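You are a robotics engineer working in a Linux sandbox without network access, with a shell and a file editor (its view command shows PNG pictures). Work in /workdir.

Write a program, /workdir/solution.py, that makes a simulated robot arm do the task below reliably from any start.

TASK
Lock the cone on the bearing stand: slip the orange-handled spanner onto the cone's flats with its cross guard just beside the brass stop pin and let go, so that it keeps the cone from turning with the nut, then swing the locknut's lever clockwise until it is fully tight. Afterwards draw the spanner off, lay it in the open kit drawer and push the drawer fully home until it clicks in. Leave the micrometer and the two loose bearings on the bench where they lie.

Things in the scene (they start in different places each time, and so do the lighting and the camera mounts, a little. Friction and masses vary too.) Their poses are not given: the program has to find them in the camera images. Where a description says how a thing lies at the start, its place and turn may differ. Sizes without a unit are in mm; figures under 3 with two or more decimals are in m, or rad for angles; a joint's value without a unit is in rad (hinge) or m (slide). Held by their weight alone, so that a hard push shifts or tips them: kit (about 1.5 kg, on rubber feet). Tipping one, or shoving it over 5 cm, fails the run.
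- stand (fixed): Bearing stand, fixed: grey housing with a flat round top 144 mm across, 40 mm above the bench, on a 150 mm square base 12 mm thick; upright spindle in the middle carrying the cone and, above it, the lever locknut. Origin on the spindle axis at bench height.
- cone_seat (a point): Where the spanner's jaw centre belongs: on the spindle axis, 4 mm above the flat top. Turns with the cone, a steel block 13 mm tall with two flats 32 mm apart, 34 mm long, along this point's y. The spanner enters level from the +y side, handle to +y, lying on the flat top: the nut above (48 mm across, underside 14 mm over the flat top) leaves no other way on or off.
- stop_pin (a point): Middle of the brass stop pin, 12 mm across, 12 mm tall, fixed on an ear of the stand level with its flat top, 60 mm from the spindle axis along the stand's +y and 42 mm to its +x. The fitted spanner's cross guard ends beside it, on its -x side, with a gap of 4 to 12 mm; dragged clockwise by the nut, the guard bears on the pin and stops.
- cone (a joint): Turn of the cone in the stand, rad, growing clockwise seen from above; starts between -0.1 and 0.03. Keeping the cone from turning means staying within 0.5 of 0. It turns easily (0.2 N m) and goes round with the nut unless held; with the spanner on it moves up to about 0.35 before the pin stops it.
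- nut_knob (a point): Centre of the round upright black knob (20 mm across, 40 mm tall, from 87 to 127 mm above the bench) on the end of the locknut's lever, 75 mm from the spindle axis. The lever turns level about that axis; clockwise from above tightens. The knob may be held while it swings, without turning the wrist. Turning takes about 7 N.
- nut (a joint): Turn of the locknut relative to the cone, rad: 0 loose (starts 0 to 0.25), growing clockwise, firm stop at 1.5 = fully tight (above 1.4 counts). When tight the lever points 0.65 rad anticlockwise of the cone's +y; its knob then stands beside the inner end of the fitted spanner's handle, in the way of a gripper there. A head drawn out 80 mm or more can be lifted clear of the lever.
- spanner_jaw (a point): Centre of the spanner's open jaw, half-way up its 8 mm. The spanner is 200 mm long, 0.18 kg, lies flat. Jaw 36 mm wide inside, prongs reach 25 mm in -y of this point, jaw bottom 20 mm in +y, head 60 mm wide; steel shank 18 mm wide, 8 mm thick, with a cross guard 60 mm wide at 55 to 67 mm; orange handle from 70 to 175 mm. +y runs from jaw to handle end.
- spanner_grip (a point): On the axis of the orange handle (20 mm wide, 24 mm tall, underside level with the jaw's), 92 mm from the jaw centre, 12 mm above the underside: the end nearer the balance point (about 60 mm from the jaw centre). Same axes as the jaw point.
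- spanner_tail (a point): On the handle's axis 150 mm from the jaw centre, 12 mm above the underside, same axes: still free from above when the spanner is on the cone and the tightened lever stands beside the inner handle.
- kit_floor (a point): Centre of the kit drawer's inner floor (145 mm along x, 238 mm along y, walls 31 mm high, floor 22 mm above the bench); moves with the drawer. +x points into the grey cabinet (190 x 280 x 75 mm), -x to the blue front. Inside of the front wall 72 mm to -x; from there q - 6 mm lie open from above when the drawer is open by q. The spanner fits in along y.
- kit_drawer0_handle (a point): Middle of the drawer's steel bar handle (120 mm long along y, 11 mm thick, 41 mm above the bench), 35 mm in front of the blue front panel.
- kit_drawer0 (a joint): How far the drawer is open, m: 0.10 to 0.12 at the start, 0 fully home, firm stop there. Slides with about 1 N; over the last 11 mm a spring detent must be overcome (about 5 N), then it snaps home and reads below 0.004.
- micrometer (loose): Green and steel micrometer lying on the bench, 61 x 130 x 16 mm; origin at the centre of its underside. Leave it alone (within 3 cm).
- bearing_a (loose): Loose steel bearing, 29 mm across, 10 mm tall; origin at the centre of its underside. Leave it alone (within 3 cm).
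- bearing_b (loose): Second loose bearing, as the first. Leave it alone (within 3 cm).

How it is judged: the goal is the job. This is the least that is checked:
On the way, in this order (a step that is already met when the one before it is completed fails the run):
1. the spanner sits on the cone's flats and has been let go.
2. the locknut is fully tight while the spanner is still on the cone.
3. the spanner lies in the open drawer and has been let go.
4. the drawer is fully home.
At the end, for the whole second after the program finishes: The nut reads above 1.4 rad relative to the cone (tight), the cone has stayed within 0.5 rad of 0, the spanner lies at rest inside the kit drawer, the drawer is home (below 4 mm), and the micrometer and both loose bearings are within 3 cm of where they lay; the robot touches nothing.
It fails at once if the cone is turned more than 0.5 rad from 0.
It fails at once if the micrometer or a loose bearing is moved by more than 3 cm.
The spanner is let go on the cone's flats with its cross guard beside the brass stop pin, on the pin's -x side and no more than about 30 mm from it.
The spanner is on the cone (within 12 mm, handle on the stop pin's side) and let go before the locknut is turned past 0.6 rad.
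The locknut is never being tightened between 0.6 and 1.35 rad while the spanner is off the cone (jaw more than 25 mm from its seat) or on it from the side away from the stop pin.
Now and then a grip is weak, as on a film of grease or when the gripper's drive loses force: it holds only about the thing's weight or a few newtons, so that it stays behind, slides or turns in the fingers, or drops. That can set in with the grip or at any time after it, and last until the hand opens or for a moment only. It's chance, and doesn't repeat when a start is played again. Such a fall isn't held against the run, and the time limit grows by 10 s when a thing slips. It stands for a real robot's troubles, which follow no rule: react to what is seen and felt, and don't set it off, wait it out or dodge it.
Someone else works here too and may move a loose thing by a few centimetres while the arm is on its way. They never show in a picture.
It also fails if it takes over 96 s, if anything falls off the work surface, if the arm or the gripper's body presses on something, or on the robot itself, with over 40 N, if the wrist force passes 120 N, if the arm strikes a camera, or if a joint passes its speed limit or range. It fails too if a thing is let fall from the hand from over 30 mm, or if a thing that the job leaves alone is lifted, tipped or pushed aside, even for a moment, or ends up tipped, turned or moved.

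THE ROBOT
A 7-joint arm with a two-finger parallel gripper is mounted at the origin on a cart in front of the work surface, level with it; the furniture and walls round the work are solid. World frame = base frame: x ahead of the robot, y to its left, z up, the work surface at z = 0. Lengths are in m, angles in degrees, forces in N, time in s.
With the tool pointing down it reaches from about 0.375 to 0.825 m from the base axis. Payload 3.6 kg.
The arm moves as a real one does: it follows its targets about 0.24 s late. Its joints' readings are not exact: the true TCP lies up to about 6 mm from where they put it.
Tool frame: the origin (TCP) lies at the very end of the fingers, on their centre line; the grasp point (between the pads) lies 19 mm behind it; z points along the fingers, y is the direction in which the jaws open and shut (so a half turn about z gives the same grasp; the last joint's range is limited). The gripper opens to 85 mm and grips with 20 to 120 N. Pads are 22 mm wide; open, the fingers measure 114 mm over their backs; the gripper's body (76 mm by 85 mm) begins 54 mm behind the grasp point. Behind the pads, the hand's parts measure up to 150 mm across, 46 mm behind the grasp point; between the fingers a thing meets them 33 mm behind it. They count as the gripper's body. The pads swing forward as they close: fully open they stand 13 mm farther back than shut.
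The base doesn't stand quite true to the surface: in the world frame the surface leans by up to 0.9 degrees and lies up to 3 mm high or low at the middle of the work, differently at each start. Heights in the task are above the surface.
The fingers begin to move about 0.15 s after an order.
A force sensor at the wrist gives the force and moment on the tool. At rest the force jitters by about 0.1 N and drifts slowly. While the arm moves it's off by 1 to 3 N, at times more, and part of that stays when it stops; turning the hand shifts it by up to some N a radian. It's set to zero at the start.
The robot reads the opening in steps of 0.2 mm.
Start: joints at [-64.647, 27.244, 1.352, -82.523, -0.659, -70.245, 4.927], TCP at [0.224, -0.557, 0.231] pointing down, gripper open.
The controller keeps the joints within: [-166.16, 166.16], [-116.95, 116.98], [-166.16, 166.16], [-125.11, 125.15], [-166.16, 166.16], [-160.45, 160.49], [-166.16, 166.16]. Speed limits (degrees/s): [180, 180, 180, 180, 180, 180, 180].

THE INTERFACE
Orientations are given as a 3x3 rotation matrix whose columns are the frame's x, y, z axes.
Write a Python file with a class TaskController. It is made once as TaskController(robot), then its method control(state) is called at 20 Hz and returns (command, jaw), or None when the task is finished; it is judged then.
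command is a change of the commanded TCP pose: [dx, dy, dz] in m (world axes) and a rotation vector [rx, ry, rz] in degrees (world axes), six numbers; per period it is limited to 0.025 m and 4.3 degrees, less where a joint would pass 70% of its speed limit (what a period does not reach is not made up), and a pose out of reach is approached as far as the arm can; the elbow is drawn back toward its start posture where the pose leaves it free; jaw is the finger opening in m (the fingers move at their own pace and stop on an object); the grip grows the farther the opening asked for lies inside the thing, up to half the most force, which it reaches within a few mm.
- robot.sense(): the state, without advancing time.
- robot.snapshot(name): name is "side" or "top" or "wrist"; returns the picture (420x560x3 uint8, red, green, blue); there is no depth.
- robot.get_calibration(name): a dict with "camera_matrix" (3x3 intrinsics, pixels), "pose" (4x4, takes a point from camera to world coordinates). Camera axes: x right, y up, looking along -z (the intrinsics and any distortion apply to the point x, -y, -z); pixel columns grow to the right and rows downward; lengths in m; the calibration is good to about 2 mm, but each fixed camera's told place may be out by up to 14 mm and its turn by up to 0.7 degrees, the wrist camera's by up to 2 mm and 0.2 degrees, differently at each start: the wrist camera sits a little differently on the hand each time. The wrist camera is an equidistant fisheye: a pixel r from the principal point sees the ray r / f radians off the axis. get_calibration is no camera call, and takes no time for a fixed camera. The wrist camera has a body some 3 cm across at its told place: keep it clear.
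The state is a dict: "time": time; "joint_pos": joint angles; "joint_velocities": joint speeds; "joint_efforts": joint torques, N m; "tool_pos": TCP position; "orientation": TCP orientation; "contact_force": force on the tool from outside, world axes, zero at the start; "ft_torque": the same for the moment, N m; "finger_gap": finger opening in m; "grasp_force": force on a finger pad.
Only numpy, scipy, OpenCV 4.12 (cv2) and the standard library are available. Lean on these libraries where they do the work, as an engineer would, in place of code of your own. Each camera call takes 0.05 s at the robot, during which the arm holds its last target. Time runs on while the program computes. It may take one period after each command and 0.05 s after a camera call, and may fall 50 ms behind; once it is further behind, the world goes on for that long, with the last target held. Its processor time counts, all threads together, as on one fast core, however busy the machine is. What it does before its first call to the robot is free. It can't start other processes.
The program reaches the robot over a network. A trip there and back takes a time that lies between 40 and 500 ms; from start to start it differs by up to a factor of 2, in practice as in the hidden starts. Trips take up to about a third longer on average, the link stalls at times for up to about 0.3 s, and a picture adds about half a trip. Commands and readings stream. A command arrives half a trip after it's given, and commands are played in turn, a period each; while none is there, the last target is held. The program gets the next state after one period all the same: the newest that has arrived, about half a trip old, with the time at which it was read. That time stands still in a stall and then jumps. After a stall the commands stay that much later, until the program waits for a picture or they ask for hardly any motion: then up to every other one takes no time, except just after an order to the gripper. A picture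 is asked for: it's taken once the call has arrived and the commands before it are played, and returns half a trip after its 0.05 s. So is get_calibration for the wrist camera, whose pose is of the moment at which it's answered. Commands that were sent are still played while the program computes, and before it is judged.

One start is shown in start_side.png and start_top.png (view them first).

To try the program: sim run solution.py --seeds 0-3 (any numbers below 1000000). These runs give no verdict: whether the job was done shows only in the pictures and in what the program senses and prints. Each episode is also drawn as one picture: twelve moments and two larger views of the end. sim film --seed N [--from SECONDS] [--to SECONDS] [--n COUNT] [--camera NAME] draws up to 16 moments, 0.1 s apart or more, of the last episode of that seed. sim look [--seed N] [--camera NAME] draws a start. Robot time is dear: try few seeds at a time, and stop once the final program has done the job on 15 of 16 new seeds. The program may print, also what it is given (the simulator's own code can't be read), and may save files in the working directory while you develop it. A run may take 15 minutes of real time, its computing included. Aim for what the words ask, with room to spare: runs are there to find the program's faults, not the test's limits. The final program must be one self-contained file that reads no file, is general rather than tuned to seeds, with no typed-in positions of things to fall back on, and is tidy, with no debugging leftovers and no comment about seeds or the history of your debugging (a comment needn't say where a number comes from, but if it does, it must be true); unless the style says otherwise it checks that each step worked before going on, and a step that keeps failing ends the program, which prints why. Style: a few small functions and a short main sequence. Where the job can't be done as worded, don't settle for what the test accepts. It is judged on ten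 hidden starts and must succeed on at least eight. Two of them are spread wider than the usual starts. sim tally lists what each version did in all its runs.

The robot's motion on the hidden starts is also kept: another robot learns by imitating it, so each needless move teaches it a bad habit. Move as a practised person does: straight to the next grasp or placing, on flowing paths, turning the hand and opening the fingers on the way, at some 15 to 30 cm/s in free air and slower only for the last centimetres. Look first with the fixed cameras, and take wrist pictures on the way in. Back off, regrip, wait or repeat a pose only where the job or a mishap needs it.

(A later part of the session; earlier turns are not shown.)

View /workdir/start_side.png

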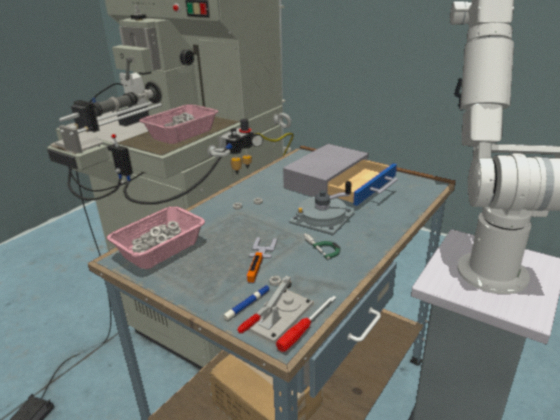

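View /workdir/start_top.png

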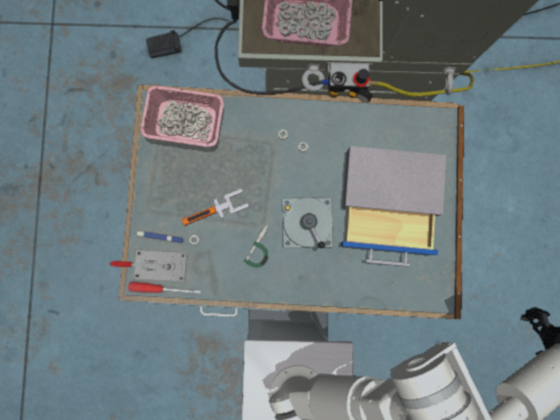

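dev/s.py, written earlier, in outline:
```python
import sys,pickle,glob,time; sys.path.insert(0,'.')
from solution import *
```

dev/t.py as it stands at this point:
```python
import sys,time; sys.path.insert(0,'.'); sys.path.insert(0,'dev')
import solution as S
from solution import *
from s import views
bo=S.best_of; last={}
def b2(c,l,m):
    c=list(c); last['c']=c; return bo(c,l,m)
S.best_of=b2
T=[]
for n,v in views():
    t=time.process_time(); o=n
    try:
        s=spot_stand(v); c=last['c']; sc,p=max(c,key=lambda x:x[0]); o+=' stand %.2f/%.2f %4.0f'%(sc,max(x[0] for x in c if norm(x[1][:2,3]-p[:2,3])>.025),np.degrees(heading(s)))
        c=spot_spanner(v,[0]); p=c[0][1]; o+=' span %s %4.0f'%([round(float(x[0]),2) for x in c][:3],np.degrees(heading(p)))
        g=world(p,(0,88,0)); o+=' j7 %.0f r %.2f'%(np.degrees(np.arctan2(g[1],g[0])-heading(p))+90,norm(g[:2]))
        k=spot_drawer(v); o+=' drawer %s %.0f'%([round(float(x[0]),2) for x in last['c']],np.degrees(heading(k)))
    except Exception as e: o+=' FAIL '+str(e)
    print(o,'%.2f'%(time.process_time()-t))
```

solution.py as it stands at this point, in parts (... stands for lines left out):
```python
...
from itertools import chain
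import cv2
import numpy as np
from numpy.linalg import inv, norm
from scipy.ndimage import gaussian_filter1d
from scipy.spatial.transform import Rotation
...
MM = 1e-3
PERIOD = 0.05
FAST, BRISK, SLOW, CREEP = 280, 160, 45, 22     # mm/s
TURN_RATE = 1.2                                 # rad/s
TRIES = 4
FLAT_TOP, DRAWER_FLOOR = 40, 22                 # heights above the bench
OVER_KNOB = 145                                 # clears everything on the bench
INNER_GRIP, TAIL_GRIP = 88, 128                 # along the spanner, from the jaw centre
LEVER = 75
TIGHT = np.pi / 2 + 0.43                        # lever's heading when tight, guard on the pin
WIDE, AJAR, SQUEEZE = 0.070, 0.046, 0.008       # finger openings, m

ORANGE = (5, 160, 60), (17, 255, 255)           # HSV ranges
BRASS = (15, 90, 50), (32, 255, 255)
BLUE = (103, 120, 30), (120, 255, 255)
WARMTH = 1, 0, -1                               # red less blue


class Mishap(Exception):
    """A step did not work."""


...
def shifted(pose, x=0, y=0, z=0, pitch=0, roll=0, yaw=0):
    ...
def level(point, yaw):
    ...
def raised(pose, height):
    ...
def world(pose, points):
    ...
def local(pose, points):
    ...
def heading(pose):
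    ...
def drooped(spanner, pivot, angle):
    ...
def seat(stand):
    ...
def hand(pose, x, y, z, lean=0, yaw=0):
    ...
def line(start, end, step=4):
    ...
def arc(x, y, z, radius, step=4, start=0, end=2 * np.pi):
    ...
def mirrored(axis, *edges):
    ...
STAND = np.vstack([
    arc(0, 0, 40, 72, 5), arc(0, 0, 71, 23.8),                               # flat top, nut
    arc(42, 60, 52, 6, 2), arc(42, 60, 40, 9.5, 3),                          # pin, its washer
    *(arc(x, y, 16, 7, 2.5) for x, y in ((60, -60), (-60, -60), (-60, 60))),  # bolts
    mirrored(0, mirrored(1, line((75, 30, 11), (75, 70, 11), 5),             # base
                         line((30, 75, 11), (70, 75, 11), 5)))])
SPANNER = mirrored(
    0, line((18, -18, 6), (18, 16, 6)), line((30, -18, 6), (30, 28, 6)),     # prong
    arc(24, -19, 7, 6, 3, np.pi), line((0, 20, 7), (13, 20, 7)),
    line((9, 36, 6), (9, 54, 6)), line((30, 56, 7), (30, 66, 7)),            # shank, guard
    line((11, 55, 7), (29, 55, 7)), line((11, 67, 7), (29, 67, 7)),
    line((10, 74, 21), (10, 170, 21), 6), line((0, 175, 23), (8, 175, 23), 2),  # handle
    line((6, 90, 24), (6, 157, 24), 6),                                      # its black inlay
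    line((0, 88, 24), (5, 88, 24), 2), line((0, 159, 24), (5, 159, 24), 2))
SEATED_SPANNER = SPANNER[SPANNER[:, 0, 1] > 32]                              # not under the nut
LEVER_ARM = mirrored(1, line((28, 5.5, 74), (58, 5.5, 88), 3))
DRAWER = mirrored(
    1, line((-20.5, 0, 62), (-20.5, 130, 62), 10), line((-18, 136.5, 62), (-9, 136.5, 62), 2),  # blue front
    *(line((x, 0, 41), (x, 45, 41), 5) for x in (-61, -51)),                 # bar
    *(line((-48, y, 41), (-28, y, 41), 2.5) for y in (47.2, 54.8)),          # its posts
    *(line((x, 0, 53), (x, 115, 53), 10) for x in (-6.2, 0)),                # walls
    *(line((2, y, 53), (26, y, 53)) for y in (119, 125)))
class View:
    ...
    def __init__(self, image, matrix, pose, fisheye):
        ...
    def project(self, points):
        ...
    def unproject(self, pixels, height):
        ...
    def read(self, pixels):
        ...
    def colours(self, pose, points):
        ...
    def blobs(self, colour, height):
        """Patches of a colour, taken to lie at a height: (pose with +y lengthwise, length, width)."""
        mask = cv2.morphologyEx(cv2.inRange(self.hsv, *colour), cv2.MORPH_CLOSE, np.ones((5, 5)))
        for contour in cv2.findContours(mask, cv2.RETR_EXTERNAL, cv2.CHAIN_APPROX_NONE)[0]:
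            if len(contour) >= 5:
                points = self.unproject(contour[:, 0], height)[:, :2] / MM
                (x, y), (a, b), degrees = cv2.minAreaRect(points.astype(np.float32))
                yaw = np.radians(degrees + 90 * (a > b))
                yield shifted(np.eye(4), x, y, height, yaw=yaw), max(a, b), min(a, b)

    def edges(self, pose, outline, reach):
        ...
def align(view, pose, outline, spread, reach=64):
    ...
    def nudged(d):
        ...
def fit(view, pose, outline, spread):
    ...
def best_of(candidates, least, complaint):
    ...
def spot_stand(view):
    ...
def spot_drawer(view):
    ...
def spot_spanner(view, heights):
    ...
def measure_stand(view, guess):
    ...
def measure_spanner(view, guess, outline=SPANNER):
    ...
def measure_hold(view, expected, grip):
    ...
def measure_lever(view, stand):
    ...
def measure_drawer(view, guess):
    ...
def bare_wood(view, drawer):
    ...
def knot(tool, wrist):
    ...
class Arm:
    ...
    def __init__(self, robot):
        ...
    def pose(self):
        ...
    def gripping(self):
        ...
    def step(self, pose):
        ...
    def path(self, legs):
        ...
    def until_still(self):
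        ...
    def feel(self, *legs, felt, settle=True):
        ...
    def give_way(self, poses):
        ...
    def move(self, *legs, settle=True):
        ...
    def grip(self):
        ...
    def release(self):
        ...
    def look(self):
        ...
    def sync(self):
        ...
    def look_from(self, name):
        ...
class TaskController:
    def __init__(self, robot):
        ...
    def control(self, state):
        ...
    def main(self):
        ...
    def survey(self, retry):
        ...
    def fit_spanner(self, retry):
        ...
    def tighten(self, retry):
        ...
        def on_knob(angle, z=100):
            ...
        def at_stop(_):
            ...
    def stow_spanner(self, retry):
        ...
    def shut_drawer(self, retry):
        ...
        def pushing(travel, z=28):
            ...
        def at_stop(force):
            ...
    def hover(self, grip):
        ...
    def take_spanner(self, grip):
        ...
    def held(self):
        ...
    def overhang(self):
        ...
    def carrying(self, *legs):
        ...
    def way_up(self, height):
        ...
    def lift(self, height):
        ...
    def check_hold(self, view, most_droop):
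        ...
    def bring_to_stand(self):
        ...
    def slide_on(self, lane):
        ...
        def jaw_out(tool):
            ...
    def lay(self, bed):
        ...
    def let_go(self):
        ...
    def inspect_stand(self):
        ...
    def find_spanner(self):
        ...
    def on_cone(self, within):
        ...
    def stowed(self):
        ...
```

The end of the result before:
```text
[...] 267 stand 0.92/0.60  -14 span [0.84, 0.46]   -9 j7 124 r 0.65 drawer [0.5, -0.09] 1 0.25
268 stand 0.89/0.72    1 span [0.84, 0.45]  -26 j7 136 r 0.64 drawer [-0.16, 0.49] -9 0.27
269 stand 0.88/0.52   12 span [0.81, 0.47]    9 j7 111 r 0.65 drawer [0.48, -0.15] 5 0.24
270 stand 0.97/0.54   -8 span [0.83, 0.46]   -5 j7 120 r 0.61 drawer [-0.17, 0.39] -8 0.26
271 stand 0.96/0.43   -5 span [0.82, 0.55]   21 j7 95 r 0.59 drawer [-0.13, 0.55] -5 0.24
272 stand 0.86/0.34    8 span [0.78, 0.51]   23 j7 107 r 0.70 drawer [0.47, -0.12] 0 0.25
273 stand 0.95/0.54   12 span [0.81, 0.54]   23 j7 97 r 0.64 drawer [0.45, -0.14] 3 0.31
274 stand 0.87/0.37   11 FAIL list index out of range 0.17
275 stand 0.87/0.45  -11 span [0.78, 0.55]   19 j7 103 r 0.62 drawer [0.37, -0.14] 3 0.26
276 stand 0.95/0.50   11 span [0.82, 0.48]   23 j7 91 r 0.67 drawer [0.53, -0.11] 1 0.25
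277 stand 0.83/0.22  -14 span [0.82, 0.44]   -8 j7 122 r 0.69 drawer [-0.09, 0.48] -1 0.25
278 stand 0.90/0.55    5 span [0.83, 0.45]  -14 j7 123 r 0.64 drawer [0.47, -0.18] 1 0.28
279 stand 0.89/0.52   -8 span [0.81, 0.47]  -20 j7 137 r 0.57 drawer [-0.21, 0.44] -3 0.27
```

```bash
cd /workdir && python3 - <<'E'
import cv2,numpy as np,sys
sys.path.insert(0,'.'); sys.path.insert(0,'dev')
from solution import *
from s import views
T=[]
for n,v in views():
    if n in '214 221 243 245 249 261 274 217 265'.split():
        im=cv2.imread(f'tops/{n}.png'); T.append(cv2.resize(im[110:310,120:470],None,fx=1.8,fy=1.8))
        m=cv2.inRange(v.hsv,(0,150,80),(30,255,255)); m[:,290:]=0; m[:130]=0; m[255:]=0; m[:,:140]=0
        print(n,np.percentile(v.hsv[m>0],[5,50,95],axis=0).T.tolist(),[(round(l),round(w)) for _,l,w in v.blobs(ORANGE,20) if l>15],[(round(l),round(w)) for _,l,w in v.blobs(BLUE,62) if l>60])
cv2.imwrite('pics/a.png',np.vstack([np.hstack(T[i:i+3]) for i in (0,3,6)]))
E
```

View /workdir/pics/a.png

```text
214 [[11.0, 14.0, 17.0], [155.0, 177.0, 198.5], [142.0, 178.0, 212.0]] [(41, 15), (56, 17)] [(272, 13), (61, 12)]
217 [[10.0, 13.0, 16.0], [154.0, 191.0, 240.0], [109.0, 159.0, 227.0]] [(102, 18)] [(81, 14), (158, 9)]
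221 [[10.0, 11.0, 19.0], [151.0, 173.0, 209.0], [118.0, 163.0, 199.0]] [(28, 17), (18, 18)] [(60, 12), (265, 14)]
243 [[12.0, 17.0, 23.0], [156.0, 198.5, 229.15], [93.85, 147.5, 187.0]] [(95, 7)] [(269, 15), (61, 13)]
245 [[12.0, 15.0, 18.0], [152.15, 177.0, 198.0], [143.15, 172.5, 202.0]] [(49, 16), (18, 2), (18, 18)] [(268, 13)]
249 [[11.0, 13.0, 15.0], [151.0, 175.0, 197.6], [144.0, 177.0, 210.6]] [(32, 15)] [(269, 11)]
261 [[11.0, 16.0, 18.0], [152.0, 172.5, 185.0], [149.0, 195.5, 212.0]] [(26, 15), (20, 13)] [(270, 14), (60, 12)]
265 [[12.0, 15.0, 20.0], [151.05, 191.5, 239.95], [110.1, 145.0, 188.0]] [(101, 18)] [(61, 14), (272, 16)]
274 [[10.0, 11.0, 20.799999999999997], [153.2, 170.0, 186.0], [170.2, 209.0, 229.0]] [(18, 18)] [(268, 13)]
```

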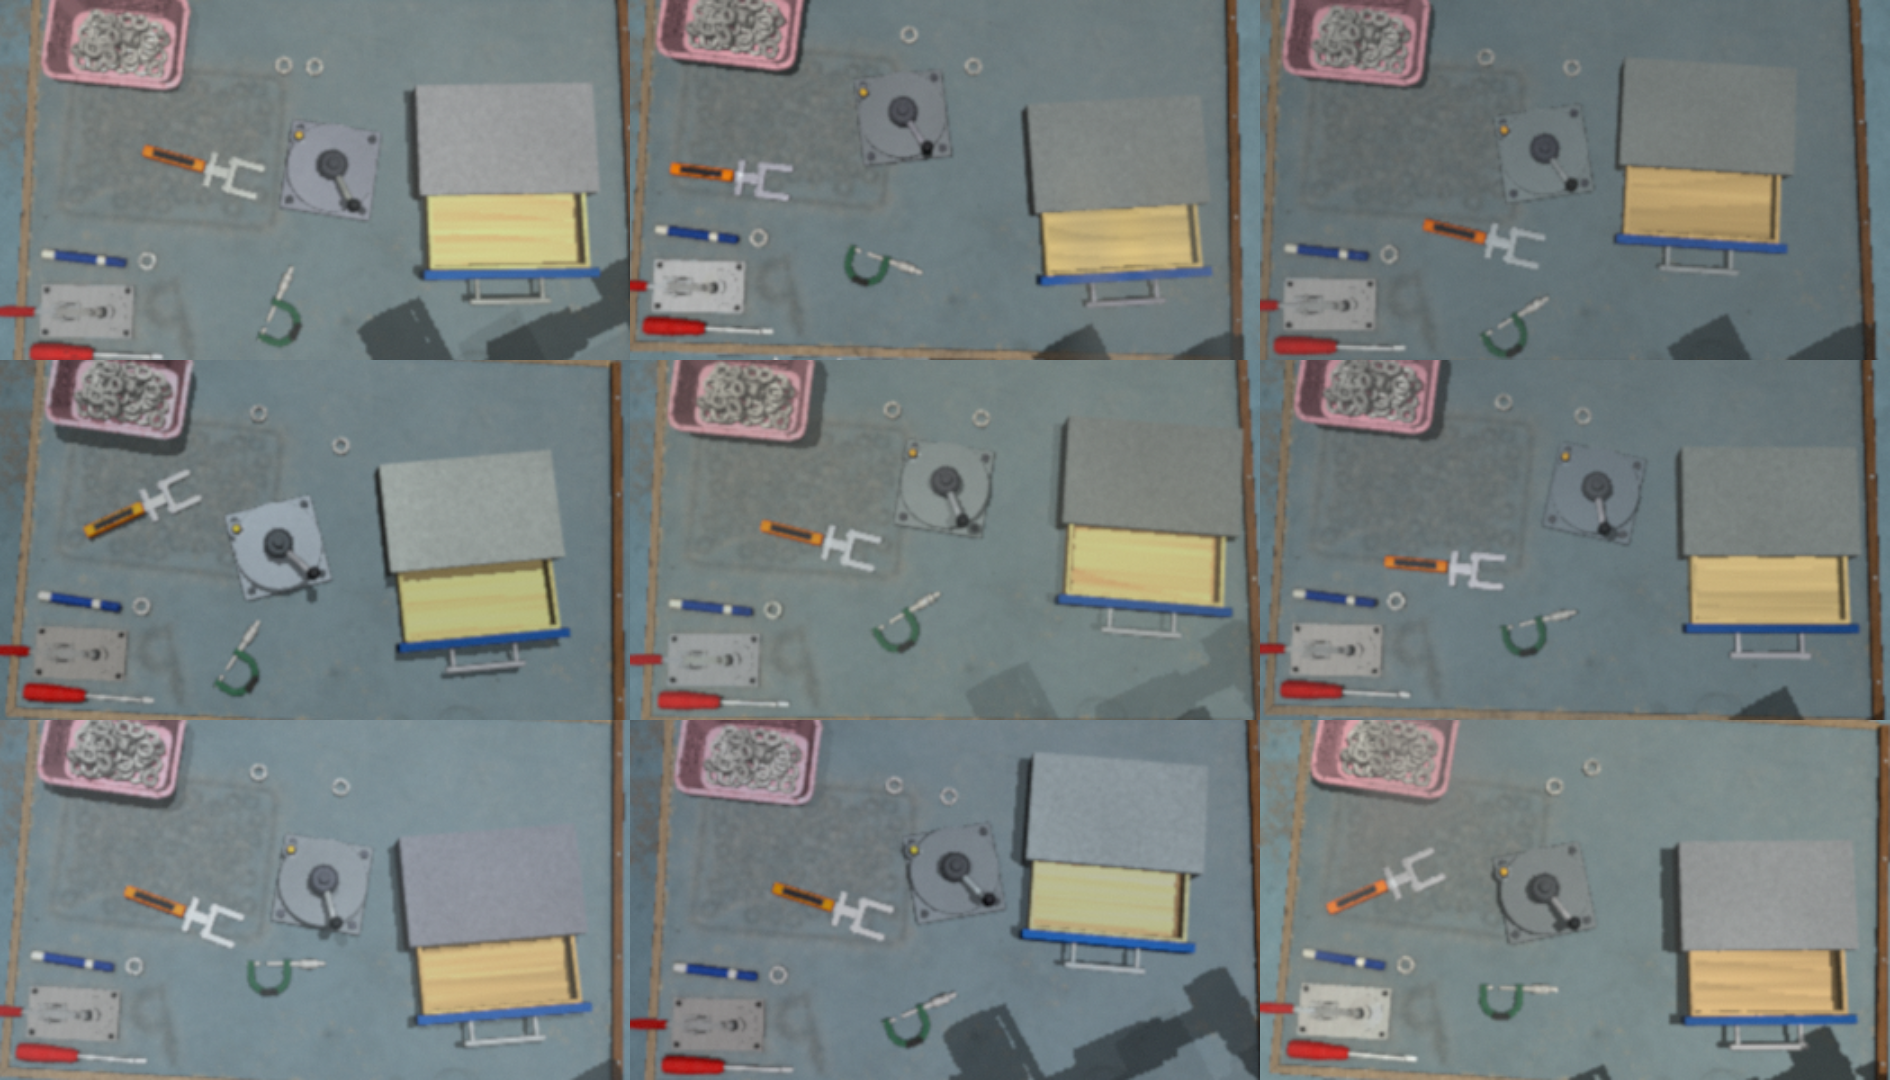

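```bash
cd /workdir && python3 - <<'E'
s=open('solution.py').read()
def rep(a,b):
    global s
    assert s.count(a)==1,a
    s=s.replace(a,b)
rep('''ORANGE = (5, 160, 60), (17, 255, 255)           # HSV ranges
BRASS = (15, 90, 50), (32, 255, 255)
BLUE = (103, 120, 30), (120, 255, 255)
''','''ORANGE = 3, 23, (160, 125, 90)                  # hue range, and least saturations to try: glare pales them
BRASS = 11, 36, (90, 60)
BLUE = 101, 124, (120, 95)
''')
rep('''        mask = cv2.morphologyEx(cv2.inRange(self.hsv, *colour), cv2.MORPH_CLOSE, np.ones((5, 5)))
        for contour in cv2.findContours(mask, cv2.RETR_EXTERNAL, cv2.CHAIN_APPROX_NONE)[0]:
            if len(contour) >= 5:
                points = self.unproject(contour[:, 0], height)[:, :2] / MM
                (x, y), (a, b), degrees = cv2.minAreaRect(points.astype(np.float32))
                yaw = np.radians(degrees + 90 * (a > b))
                yield shifted(np.eye(4), x, y, height, yaw=yaw), max(a, b), min(a, b)
''','''        low, high, saturations = colour
        found = [np.full(4, np.inf)]
        for saturation in saturations:
            mask = cv2.inRange(self.hsv, (low, saturation, 35), (high, 255, 255))
            mask = cv2.morphologyEx(mask, cv2.MORPH_CLOSE, np.ones((5, 5)))
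            for contour in cv2.findContours(mask, cv2.RETR_EXTERNAL, cv2.CHAIN_APPROX_NONE)[0]:
                if len(contour) < 5:
                    continue
                points = self.unproject(contour[:, 0], height)[:, :2] / MM
                (x, y), (a, b), degrees = cv2.minAreaRect(points.astype(np.float32))
                box = np.array([x, y, max(a, b), min(a, b)])
                if np.abs(found - box).max(1).min() > 4:
                    found.append(box)
                    yield shifted(np.eye(4), x, y, height, yaw=np.radians(degrees + 90 * (a > b))), *box[2:]
''')
open('solution.py','w').write(s)
t=open('dev/t.py').read()
t=t.replace("    except Exception","""        w=np.median(v.colours(k,line((40,-80,22),(40,80,22),20)[:,0]),0); g=np.median(v.colours(k,line((190,-80,75),(190,80,75),20)[:,0]),0)
        o+=' wood RB %.2f GB %.2f cab %.2f %.2f'%(w[0]-w[2],w[1]-w[2],g[0]-g[2],g[1]-g[2])
    except Exception""").replace("[:3],np","[:3]+[len(c)],np")
open('dev/t.py','w').write(t)
E
python3 dev/t.py
```

```text
g00 stand 0.92/0.48  -14 span [0.83, 0.63, 0.62, 6]    7 j7 110 r 0.69 drawer [-0.15, 0.48, -0.14, 0.48] -8 wood RB 0.48 GB 0.34 cab -0.05 0.01 0.55
g01 stand 0.91/0.49  -12 span [0.81, 0.81, 0.45, 4]    1 j7 115 r 0.70 drawer [0.51, -0.12] 2 wood RB 0.50 GB 0.36 cab -0.01 0.02 0.38
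g02 stand 0.86/0.62   15 span [0.79, 0.73, 0.66, 6]  -16 j7 137 r 0.59 drawer [0.55, -0.06] 3 wood RB 0.55 GB 0.42 cab 0.04 0.02 0.59
g03 stand 0.94/0.24    4 span [0.82, 0.54, 2]  -25 j7 135 r 0.67 drawer [0.49, -0.14] 1 wood RB 0.50 GB 0.34 cab -0.08 -0.05 0.30
g04 stand 0.92/0.49  -14 span [0.82, 0.81, 0.45, 4]   15 j7 95 r 0.64 drawer [0.35, -0.14, 0.35, -0.14] 3 wood RB 0.35 GB 0.38 cab -0.06 -0.00 0.40
g05 stand 0.93/0.54   -7 span [0.82, 0.82, 0.48, 6]   16 j7 91 r 0.66 drawer [0.35, -0.09] 6 wood RB 0.36 GB 0.38 cab 0.01 0.01 0.54
g06 stand 0.98/0.54   -2 span [0.81, 0.8, 0.46, 4]   -3 j7 113 r 0.56 drawer [0.42, -0.12, 0.43, -0.11] 7 wood RB 0.44 GB 0.28 cab -0.05 0.00 0.34
g07 stand 0.98/0.47   -7 span [0.81, 0.66, 0.54, 4]  -15 j7 127 r 0.63 drawer [-0.15, 0.4] -2 wood RB 0.43 GB 0.33 cab -0.06 -0.04 0.45
g08 stand 0.97/0.55    9 span [0.82, 0.47, 2]  -20 j7 136 r 0.54 drawer [-0.06, 0.41, -0.06, 0.42] -6 wood RB 0.41 GB 0.39 cab 0.02 0.04 0.30
g09 stand 0.98/0.59   10 span [0.83, 0.82, 0.62, 6]    4 j7 115 r 0.63 drawer [0.41, -0.1] 4 wood RB 0.41 GB 0.37 cab 0.01 0.02 0.48
g10 stand 0.88/0.34  -10 span [0.8, 0.65, 0.53, 4]   -4 j7 119 r 0.56 drawer [0.49, -0.1] 3 wood RB 0.50 GB 0.33 cab -0.03 -0.01 0.44
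g11 stand 0.88/0.52  -13 span [0.85, 0.53, 2]   -3 j7 116 r 0.49 drawer [-0.14, 0.49, -0.14, 0.49] -4 wood RB 0.49 GB 0.35 cab -0.03 0.03 0.31
g12 stand 1.03/0.44   -9 span [0.84, 0.51, 2]   20 j7 91 r 0.53 drawer [-0.17, 0.45] -5 wood RB 0.45 GB 0.37 cab -0.08 -0.00 0.29
g13 stand 0.91/0.46   -6 span [0.83, 0.45, 2]   -1 j7 117 r 0.65 drawer [-0.15, 0.45] -2 wood RB 0.45 GB 0.28 cab -0.06 -0.00 0.32
g14 stand 0.90/0.36   12 span [0.83, 0.82, 0.51, 4]   -7 j7 131 r 0.67 drawer [0.48, -0.12] 3 wood RB 0.48 GB 0.33 cab 0.04 0.03 0.41
g15 stand 0.90/0.43  -15 span [0.81, 0.81, 0.44, 4]    7 j7 111 r 0.68 drawer [0.41, -0.11] 6 wood RB 0.36 GB 0.34 cab 0.00 0.05 0.39
g16 stand 0.89/0.54    3 span [0.84, 0.47, 2]  -11 j7 129 r 0.62 drawer [-0.11, 0.46, -0.11, 0.46] -7 wood RB 0.46 GB 0.33 cab -0.02 -0.01 0.28
200 stand 0.92/0.31  -10 span [0.8, 0.72, 0.66, 6]    7 j7 104 r 0.61 drawer [0.29, -0.1] 4 wood RB 0.27 GB 0.29 cab -0.02 0.03 0.52
201 stand 0.97/0.32    2 span [0.82, 0.82, 0.51, 4]  -11 j7 127 r 0.51 drawer [-0.18, 0.32] -10 wood RB 0.33 GB 0.33 cab -0.05 -0.02 0.38
202 stand 0.93/0.64    6 span [0.81, 0.81, 0.51, 4]   -2 j7 123 r 0.72 drawer [-0.14, 0.47, -0.14, 0.47] -4 wood RB 0.47 GB 0.35 cab -0.04 0.01 0.37
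203 stand 0.85/0.43   -8 span [0.83, 0.68, 0.56, 4]   13 j7 108 r 0.69 drawer [0.55, -0.1] 4 wood RB 0.55 GB 0.38 cab -0.01 0.02 0.36
204 stand 0.92/0.37   -8 span [0.83, 0.47, 2]   14 j7 106 r 0.65 drawer [-0.18, 0.45, -0.17, 0.44] -6 wood RB 0.45 GB 0.31 cab -0.05 -0.02 0.27
205 stand 0.89/0.56   -9 span [0.84, 0.54, 2]   34 j7 87 r 0.72 drawer [0.5, -0.14, 0.5, -0.13] 5 wood RB 0.51 GB 0.36 cab -0.05 -0.03 0.31
206 stand 0.80/0.52   -6 span [0.8, 0.47, 2]   27 j7 90 r 0.66 drawer [-0.09, 0.53] -7 wood RB 0.53 GB 0.37 cab 0.02 0.04 0.34
207 stand 0.93/0.73    2 span [0.84, 0.52, 2]   12 j7 99 r 0.50 drawer [0.52, -0.12] 0 wood RB 0.52 GB 0.35 cab -0.02 0.00 0.31
208 stand 0.94/0.49    1 span [0.8, 0.47, 2]   -4 j7 121 r 0.66 drawer [-0.14, 0.48] -6 wood RB 0.47 GB 0.35 cab -0.06 0.02 0.31
209 stand 0.96/0.38  -14 span [0.83, 0.5, 2]    7 j7 116 r 0.65 drawer [-0.09, 0.48] -4 wood RB 0.48 GB 0.30 cab -0.04 -0.03 0.31
210 stand 0.94/0.33    6 span [0.85, 0.54, 0.49, 4]   25 j7 101 r 0.73 drawer [0.52, -0.05] 5 wood RB 0.55 GB 0.40 cab 0.07 0.07 0.42
211 stand 1.00/0.54    6 span [0.81, 0.49, 2]   21 j7 94 r 0.68 drawer [0.48, -0.17] 2 wood RB 0.48 GB 0.31 cab -0.07 -0.02 0.34
212 stand 0.84/0.34   10 span [0.75, 0.46, 2]   -3 j7 119 r 0.70 drawer [-0.1, 0.48, -0.1, 0.48] -1 wood RB 0.48 GB 0.33 cab 0.00 0.00 0.33
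213 stand 0.97/0.47   -2 span [0.82, 0.82, 0.43, 4]    0 j7 116 r 0.69 drawer [-0.12, 0.51, -0.12, 0.51] -3 wood RB 0.51 GB 0.37 cab -0.02 -0.01 0.43
214 stand 0.90/0.52   -9 span [0.81, 0.43, 0.42, 4]  -16 j7 128 r 0.64 drawer [0.39, -0.09] 0 wood RB 0.42 GB 0.34 cab -0.01 0.00 0.43
215 stand 0.98/0.62   11 span [0.82, 0.81, 0.47, 4]    1 j7 114 r 0.61 drawer [-0.09, 0.53] -0 wood RB 0.53 GB 0.34 cab 0.03 0.02 0.36
216 stand 0.88/0.55    3 span [0.83, 0.83, 0.7, 6]  -30 j7 141 r 0.65 drawer [-0.13, 0.52] -1 wood RB 0.53 GB 0.36 cab -0.04 0.03 0.44
217 stand 0.89/0.78    7 span [0.81, 0.81, 0.48, 4]   -8 j7 133 r 0.70 drawer [0.45, -0.1] 2 wood RB 0.45 GB 0.35 cab -0.02 0.02 0.41
218 stand 0.95/0.46    5 span [0.82, 0.81, 0.53, 4]   -6 j7 113 r 0.71 drawer [0.45, -0.16] 6 wood RB 0.46 GB 0.30 cab -0.09 -0.04 0.40
219 stand 0.86/0.34   18 span [0.81, 0.45, 2]  -24 j7 136 r 0.67 drawer [0.5, -0.08] 4 wood RB 0.49 GB 0.36 cab -0.03 0.00 0.29
220 stand 0.87/0.53   16 span [0.83, 0.83, 0.66, 6]   -3 j7 128 r 0.65 drawer [-0.01, 0.55, -0.02, 0.55] -3 wood RB 0.56 GB 0.38 cab 0.03 -0.01 0.50
221 stand 0.85/0.30    8 span [0.79, 0.44, 2]  -14 j7 128 r 0.52 drawer [-0.14, 0.49] -4 wood RB 0.49 GB 0.34 cab -0.03 0.02 0.30
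222 stand 0.86/0.32   12 span [0.81, 0.81, 0.44, 4]    1 j7 116 r 0.63 drawer [-0.12, 0.44] -7 wood RB 0.43 GB 0.30 cab -0.04 0.00 0.40
223 stand 0.92/0.67   -5 span [0.8, 0.8, 0.53, 4]  -13 j7 126 r 0.49 drawer [-0.11, 0.49] -0 wood RB 0.48 GB 0.36 cab -0.04 -0.00 0.41
224 stand 0.95/0.51  -11 span [0.8, 0.79, 0.66, 8]  -42 j7 154 r 0.58 drawer [-0.03, 0.52] -1 wood RB 0.52 GB 0.37 cab 0.06 0.08 0.59
225 stand 0.90/0.39   -7 span [0.81, 0.58, 0.53, 6]   23 j7 103 r 0.68 drawer [-0.09, 0.56] -1 wood RB 0.56 GB 0.38 cab 0.03 0.05 0.48
226 stand 0.88/0.26   11 span [0.81, 0.81, 0.64, 6]   17 j7 96 r 0.61 drawer [-0.02, 0.54] -6 wood RB 0.51 GB 0.43 cab 0.12 0.13 0.49
227 stand 0.94/0.43   -2 span [0.82, 0.43, 2]  -29 j7 152 r 0.65 drawer [-0.08, 0.49] -3 wood RB 0.49 GB 0.33 cab -0.04 -0.01 0.29
228 stand 0.94/0.48   -6 span [0.83, 0.83, 0.7, 8]   25 j7 98 r 0.72 drawer [-0.09, 0.52] -9 wood RB 0.51 GB 0.36 cab -0.02 0.04 0.63
229 stand 0.85/0.50   -4 span [0.81, 0.8, 0.66, 8]   19 j7 86 r 0.68 drawer [0.58, -0.04] 7 wood RB 0.58 GB 0.39 cab 0.05 0.05 0.66
230 stand 0.97/0.62   17 span [0.83, 0.83, 0.69, 6]    0 j7 114 r 0.69 drawer [-0.12, 0.52] -2 wood RB 0.52 GB 0.38 cab 0.04 0.05 0.34
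231 stand 0.89/0.31   -1 span [0.75, 0.49, 2]  -23 j7 146 r 0.67 drawer [-0.09, 0.44] -5 wood RB 0.43 GB 0.34 cab -0.00 -0.00 0.20
232 stand 0.89/0.63   -8 span [0.83, 0.83, 0.69, 8]  -15 j7 135 r 0.65 drawer [-0.15, 0.38] -0 wood RB 0.38 GB 0.36 cab -0.05 0.01 0.60
233 stand 0.99/0.54    0 span [0.84, 0.52, 2]    5 j7 109 r 0.59 drawer [-0.1, 0.52] -0 wood RB 0.52 GB 0.33 cab -0.05 0.03 0.21
234 stand 0.86/0.51   -4 span [0.84, 0.55, 2]   29 j7 94 r 0.70 drawer [0.44, -0.16] 2 wood RB 0.45 GB 0.30 cab -0.08 -0.03 0.20
235 stand 0.88/0.35  -14 span [0.78, 0.78, 0.68, 6]  -15 j7 127 r 0.69 drawer [-0.08, 0.53] -7 wood RB 0.53 GB 0.35 cab -0.01 -0.00 0.48
236 stand 0.95/0.43   10 span [0.83, 0.72, 0.65, 6]   25 j7 96 r 0.69 drawer [-0.14, 0.51] -4 wood RB 0.50 GB 0.39 cab -0.02 0.04 0.51
237 stand 0.90/0.31    9 span [0.82, 0.82, 0.62, 6]   -6 j7 126 r 0.70 drawer [-0.15, 0.51] -5 wood RB 0.51 GB 0.33 cab -0.07 -0.01 0.49
238 stand 0.89/0.49    4 span [0.85, 0.85, 0.47, 4]  -12 j7 133 r 0.55 drawer [0.51, -0.1] 3 wood RB 0.51 GB 0.36 cab -0.05 0.01 0.42
239 stand 0.95/0.40   -3 span [0.82, 0.82, 0.45, 4]   -4 j7 114 r 0.68 drawer [-0.14, 0.46] -3 wood RB 0.43 GB 0.34 cab -0.03 -0.02 0.41
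240 stand 0.94/0.50   -0 span [0.81, 0.81, 0.45, 4]    7 j7 101 r 0.70 drawer [0.45, -0.17] 3 wood RB 0.45 GB 0.32 cab -0.07 -0.03 0.40
241 stand 0.96/0.49   -3 span [0.82, 0.82, 0.69, 8]   -7 j7 122 r 0.58 drawer [0.55, -0.05] 4 wood RB 0.55 GB 0.38 cab 0.05 0.09 0.59
242 stand 0.87/0.25   -9 span [0.81, 0.44, 2]    7 j7 112 r 0.64 drawer [0.44, -0.14, 0.44, -0.14] 3 wood RB 0.45 GB 0.29 cab -0.05 -0.03 0.30
243 stand 0.99/0.49   13 span [0.81, 0.48, 2]   25 j7 94 r 0.70 drawer [0.34, -0.15] 5 wood RB 0.36 GB 0.35 cab -0.03 0.02 0.28
244 stand 0.93/0.66    5 span [0.85, 0.66, 0.56, 4]    9 j7 96 r 0.65 drawer [0.53, -0.11] 2 wood RB 0.53 GB 0.38 cab -0.03 0.01 0.43
245 stand 0.90/0.44  -10 span [0.8, 0.43, 0.31, 4]  -15 j7 129 r 0.63 drawer [-0.09, 0.43, -0.09, 0.43] -5 wood RB 0.42 GB 0.35 cab 0.00 0.04 0.40
246 stand 0.96/0.62    7 span [0.83, 0.71, 0.69, 6]    8 j7 118 r 0.67 drawer [-0.14, 0.53] -8 wood RB 0.54 GB 0.38 cab 0.01 0.02 0.50
247 stand 0.92/0.37    3 span [0.76, 0.7, 0.68, 4]  -19 j7 141 r 0.63 drawer [0.55, -0.13] 4 wood RB 0.55 GB 0.37 cab -0.04 -0.01 0.42
248 stand 0.94/0.48   10 span [0.8, 0.8, 0.45, 4]  -18 j7 140 r 0.58 drawer [-0.15, 0.41] -7 wood RB 0.42 GB 0.34 cab -0.04 0.00 0.29
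249 stand 0.84/0.37  -12 span [0.81, 0.45, 2]   -6 j7 123 r 0.59 drawer [-0.15, 0.45] -0 wood RB 0.45 GB 0.33 cab -0.04 0.02 0.29
250 stand 0.88/0.45   -6 span [0.8, 0.8, 0.69, 6]  -27 j7 141 r 0.53 drawer [0.53, -0.12, 0.53, -0.12] 2 wood RB 0.53 GB 0.37 cab -0.02 0.00 0.57
251 stand 0.89/0.43   -3 span [0.83, 0.45, 2]  -20 j7 130 r 0.60 drawer [-0.14, 0.42] -9 wood RB 0.42 GB 0.35 cab -0.03 0.04 0.30
252 stand 0.96/0.60    3 span [0.84, 0.84, 0.47, 4]   -4 j7 115 r 0.64 drawer [0.46, -0.15] 5 wood RB 0.46 GB 0.35 cab -0.05 -0.01 0.43
253 stand 0.84/0.46    7 span [0.79, 0.79, 0.46, 4]   15 j7 100 r 0.73 drawer [0.34, -0.1] 2 wood RB 0.35 GB 0.37 cab -0.04 0.01 0.39
254 stand 0.97/0.46   -9 span [0.84, 0.84, 0.44, 4]   -9 j7 124 r 0.66 drawer [-0.09, 0.51] -7 wood RB 0.51 GB 0.37 cab 0.02 0.02 0.38
255 stand 0.97/0.48    4 span [0.84, 0.83, 0.48, 4]   -3 j7 123 r 0.61 drawer [-0.18, 0.37] -4 wood RB 0.39 GB 0.36 cab -0.04 0.02 0.41
256 stand 0.89/0.22    1 span [0.81, 0.66, 0.65, 4]   33 j7 89 r 0.71 drawer [0.5, -0.11] 7 wood RB 0.51 GB 0.34 cab 0.00 0.02 0.40
257 stand 0.93/0.57   15 span [0.82, 0.53, 2]   -8 j7 121 r 0.71 drawer [-0.1, 0.48] -0 wood RB 0.49 GB 0.34 cab -0.01 0.01 0.29
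258 stand 0.92/0.49  -12 span [0.84, 0.55, 2]   39 j7 79 r 0.70 drawer [-0.19, 0.46, -0.19, 0.46] -10 wood RB 0.45 GB 0.33 cab -0.06 -0.02 0.23
259 stand 0.93/0.52    8 span [0.84, 0.71, 0.67, 6]  -30 j7 147 r 0.64 drawer [0.51, -0.09] 5 wood RB 0.51 GB 0.37 cab 0.01 0.05 0.34
260 stand 0.98/0.36  -13 span [0.83, 0.82, 0.45, 4]  -30 j7 144 r 0.53 drawer [-0.19, 0.5] -6 wood RB 0.51 GB 0.35 cab -0.10 -0.02 0.41
261 stand 0.91/0.64   -9 span [0.81, 0.44, 2]  -20 j7 136 r 0.62 drawer [0.44, -0.13] 4 wood RB 0.45 GB 0.31 cab -0.09 -0.06 0.47
262 stand 0.95/0.62   11 span [0.82, 0.81, 0.45, 4]  -22 j7 143 r 0.60 drawer [0.45, -0.11] 2 wood RB 0.45 GB 0.32 cab -0.08 -0.06 0.44
263 stand 0.94/0.27    3 span [0.84, 0.49, 0.45, 4]  -26 j7 140 r 0.58 drawer [0.59, -0.04] 3 wood RB 0.58 GB 0.38 cab 0.03 0.05 0.43
264 stand 0.99/0.49  -15 span [0.83, 0.51, 2]   17 j7 109 r 0.71 drawer [-0.18, 0.46] -5 wood RB 0.46 GB 0.36 cab -0.05 0.02 0.32
265 stand 0.90/0.30    9 span [0.83, 0.52, 0.46, 4]  -18 j7 131 r 0.61 drawer [-0.19, 0.2] -5 wood RB 0.23 GB 0.24 cab -0.10 -0.03 0.42
266 stand 0.90/0.27   -5 span [0.78, 0.45, 2]  -21 j7 140 r 0.70 drawer [0.45, -0.17] 1 wood RB 0.46 GB 0.32 cab -0.06 -0.01 0.32
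267 stand 0.92/0.59  -15 span [0.84, 0.65, 0.64, 6]   -9 j7 124 r 0.65 drawer [0.5, -0.09] 1 wood RB 0.51 GB 0.32 cab 0.01 -0.01 0.51
268 stand 0.89/0.72    1 span [0.84, 0.84, 0.45, 4]  -26 j7 136 r 0.64 drawer [-0.16, 0.49] -9 wood RB 0.49 GB 0.36 cab -0.07 -0.02 0.39
269 stand 0.88/0.52   12 span [0.81, 0.47, 2]    9 j7 111 r 0.65 drawer [0.48, -0.15] 5 wood RB 0.49 GB 0.34 cab -0.02 0.02 0.26
270 stand 0.97/0.54   -8 span [0.83, 0.83, 0.51, 6]   -5 j7 121 r 0.61 drawer [-0.17, 0.39] -8 wood RB 0.39 GB 0.36 cab -0.05 0.01 0.48
271 stand 0.96/0.43   -5 span [0.82, 0.69, 0.67, 4]   21 j7 95 r 0.59 drawer [-0.13, 0.55, -0.13, 0.55] -5 wood RB 0.54 GB 0.35 cab 0.00 0.02 0.39
272 stand 0.86/0.34    8 span [0.78, 0.51, 2]   23 j7 107 r 0.70 drawer [0.47, -0.12] 0 wood RB 0.47 GB 0.34 cab -0.01 0.01 0.29
273 stand 0.95/0.54   12 span [0.81, 0.81, 0.54, 4]   23 j7 97 r 0.64 drawer [0.45, -0.14] 3 wood RB 0.45 GB 0.34 cab -0.11 -0.04 0.42
274 stand 0.87/0.42   11 span [0.77, 0.51, 2]   24 j7 99 r 0.69 drawer [0.48, -0.11] 1 wood RB 0.48 GB 0.32 cab -0.02 0.00 0.34
275 stand 0.87/0.36  -11 span [0.78, 0.77, 0.55, 4]   19 j7 103 r 0.62 drawer [0.37, -0.14] 3 wood RB 0.37 GB 0.34 cab -0.04 0.03 0.39
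276 stand 0.95/0.50   11 span [0.82, 0.82, 0.48, 4]   23 j7 91 r 0.67 drawer [0.53, -0.11] 1 wood RB 0.53 GB 0.37 cab -0.03 -0.02 0.42
277 stand 0.83/0.22  -14 span [0.82, 0.44, 2]   -8 j7 122 r 0.69 drawer [-0.09, 0.48] -1 wood RB 0.49 GB 0.32 cab -0.03 0.02 0.29
278 stand 0.90/0.55    5 span [0.83, 0.45, 2]  -14 j7 123 r 0.64 drawer [0.47, -0.18, 0.47, -0.18] 1 wood RB 0.47 GB 0.32 cab -0.07 0.00 0.30
279 stand 0.89/0.56   -8 span [0.81, 0.47, 2]  -20 j7 137 r 0.57 drawer [-0.21, 0.44] -3 wood RB 0.45 GB 0.33 cab -0.09 -0.05 0.32
```

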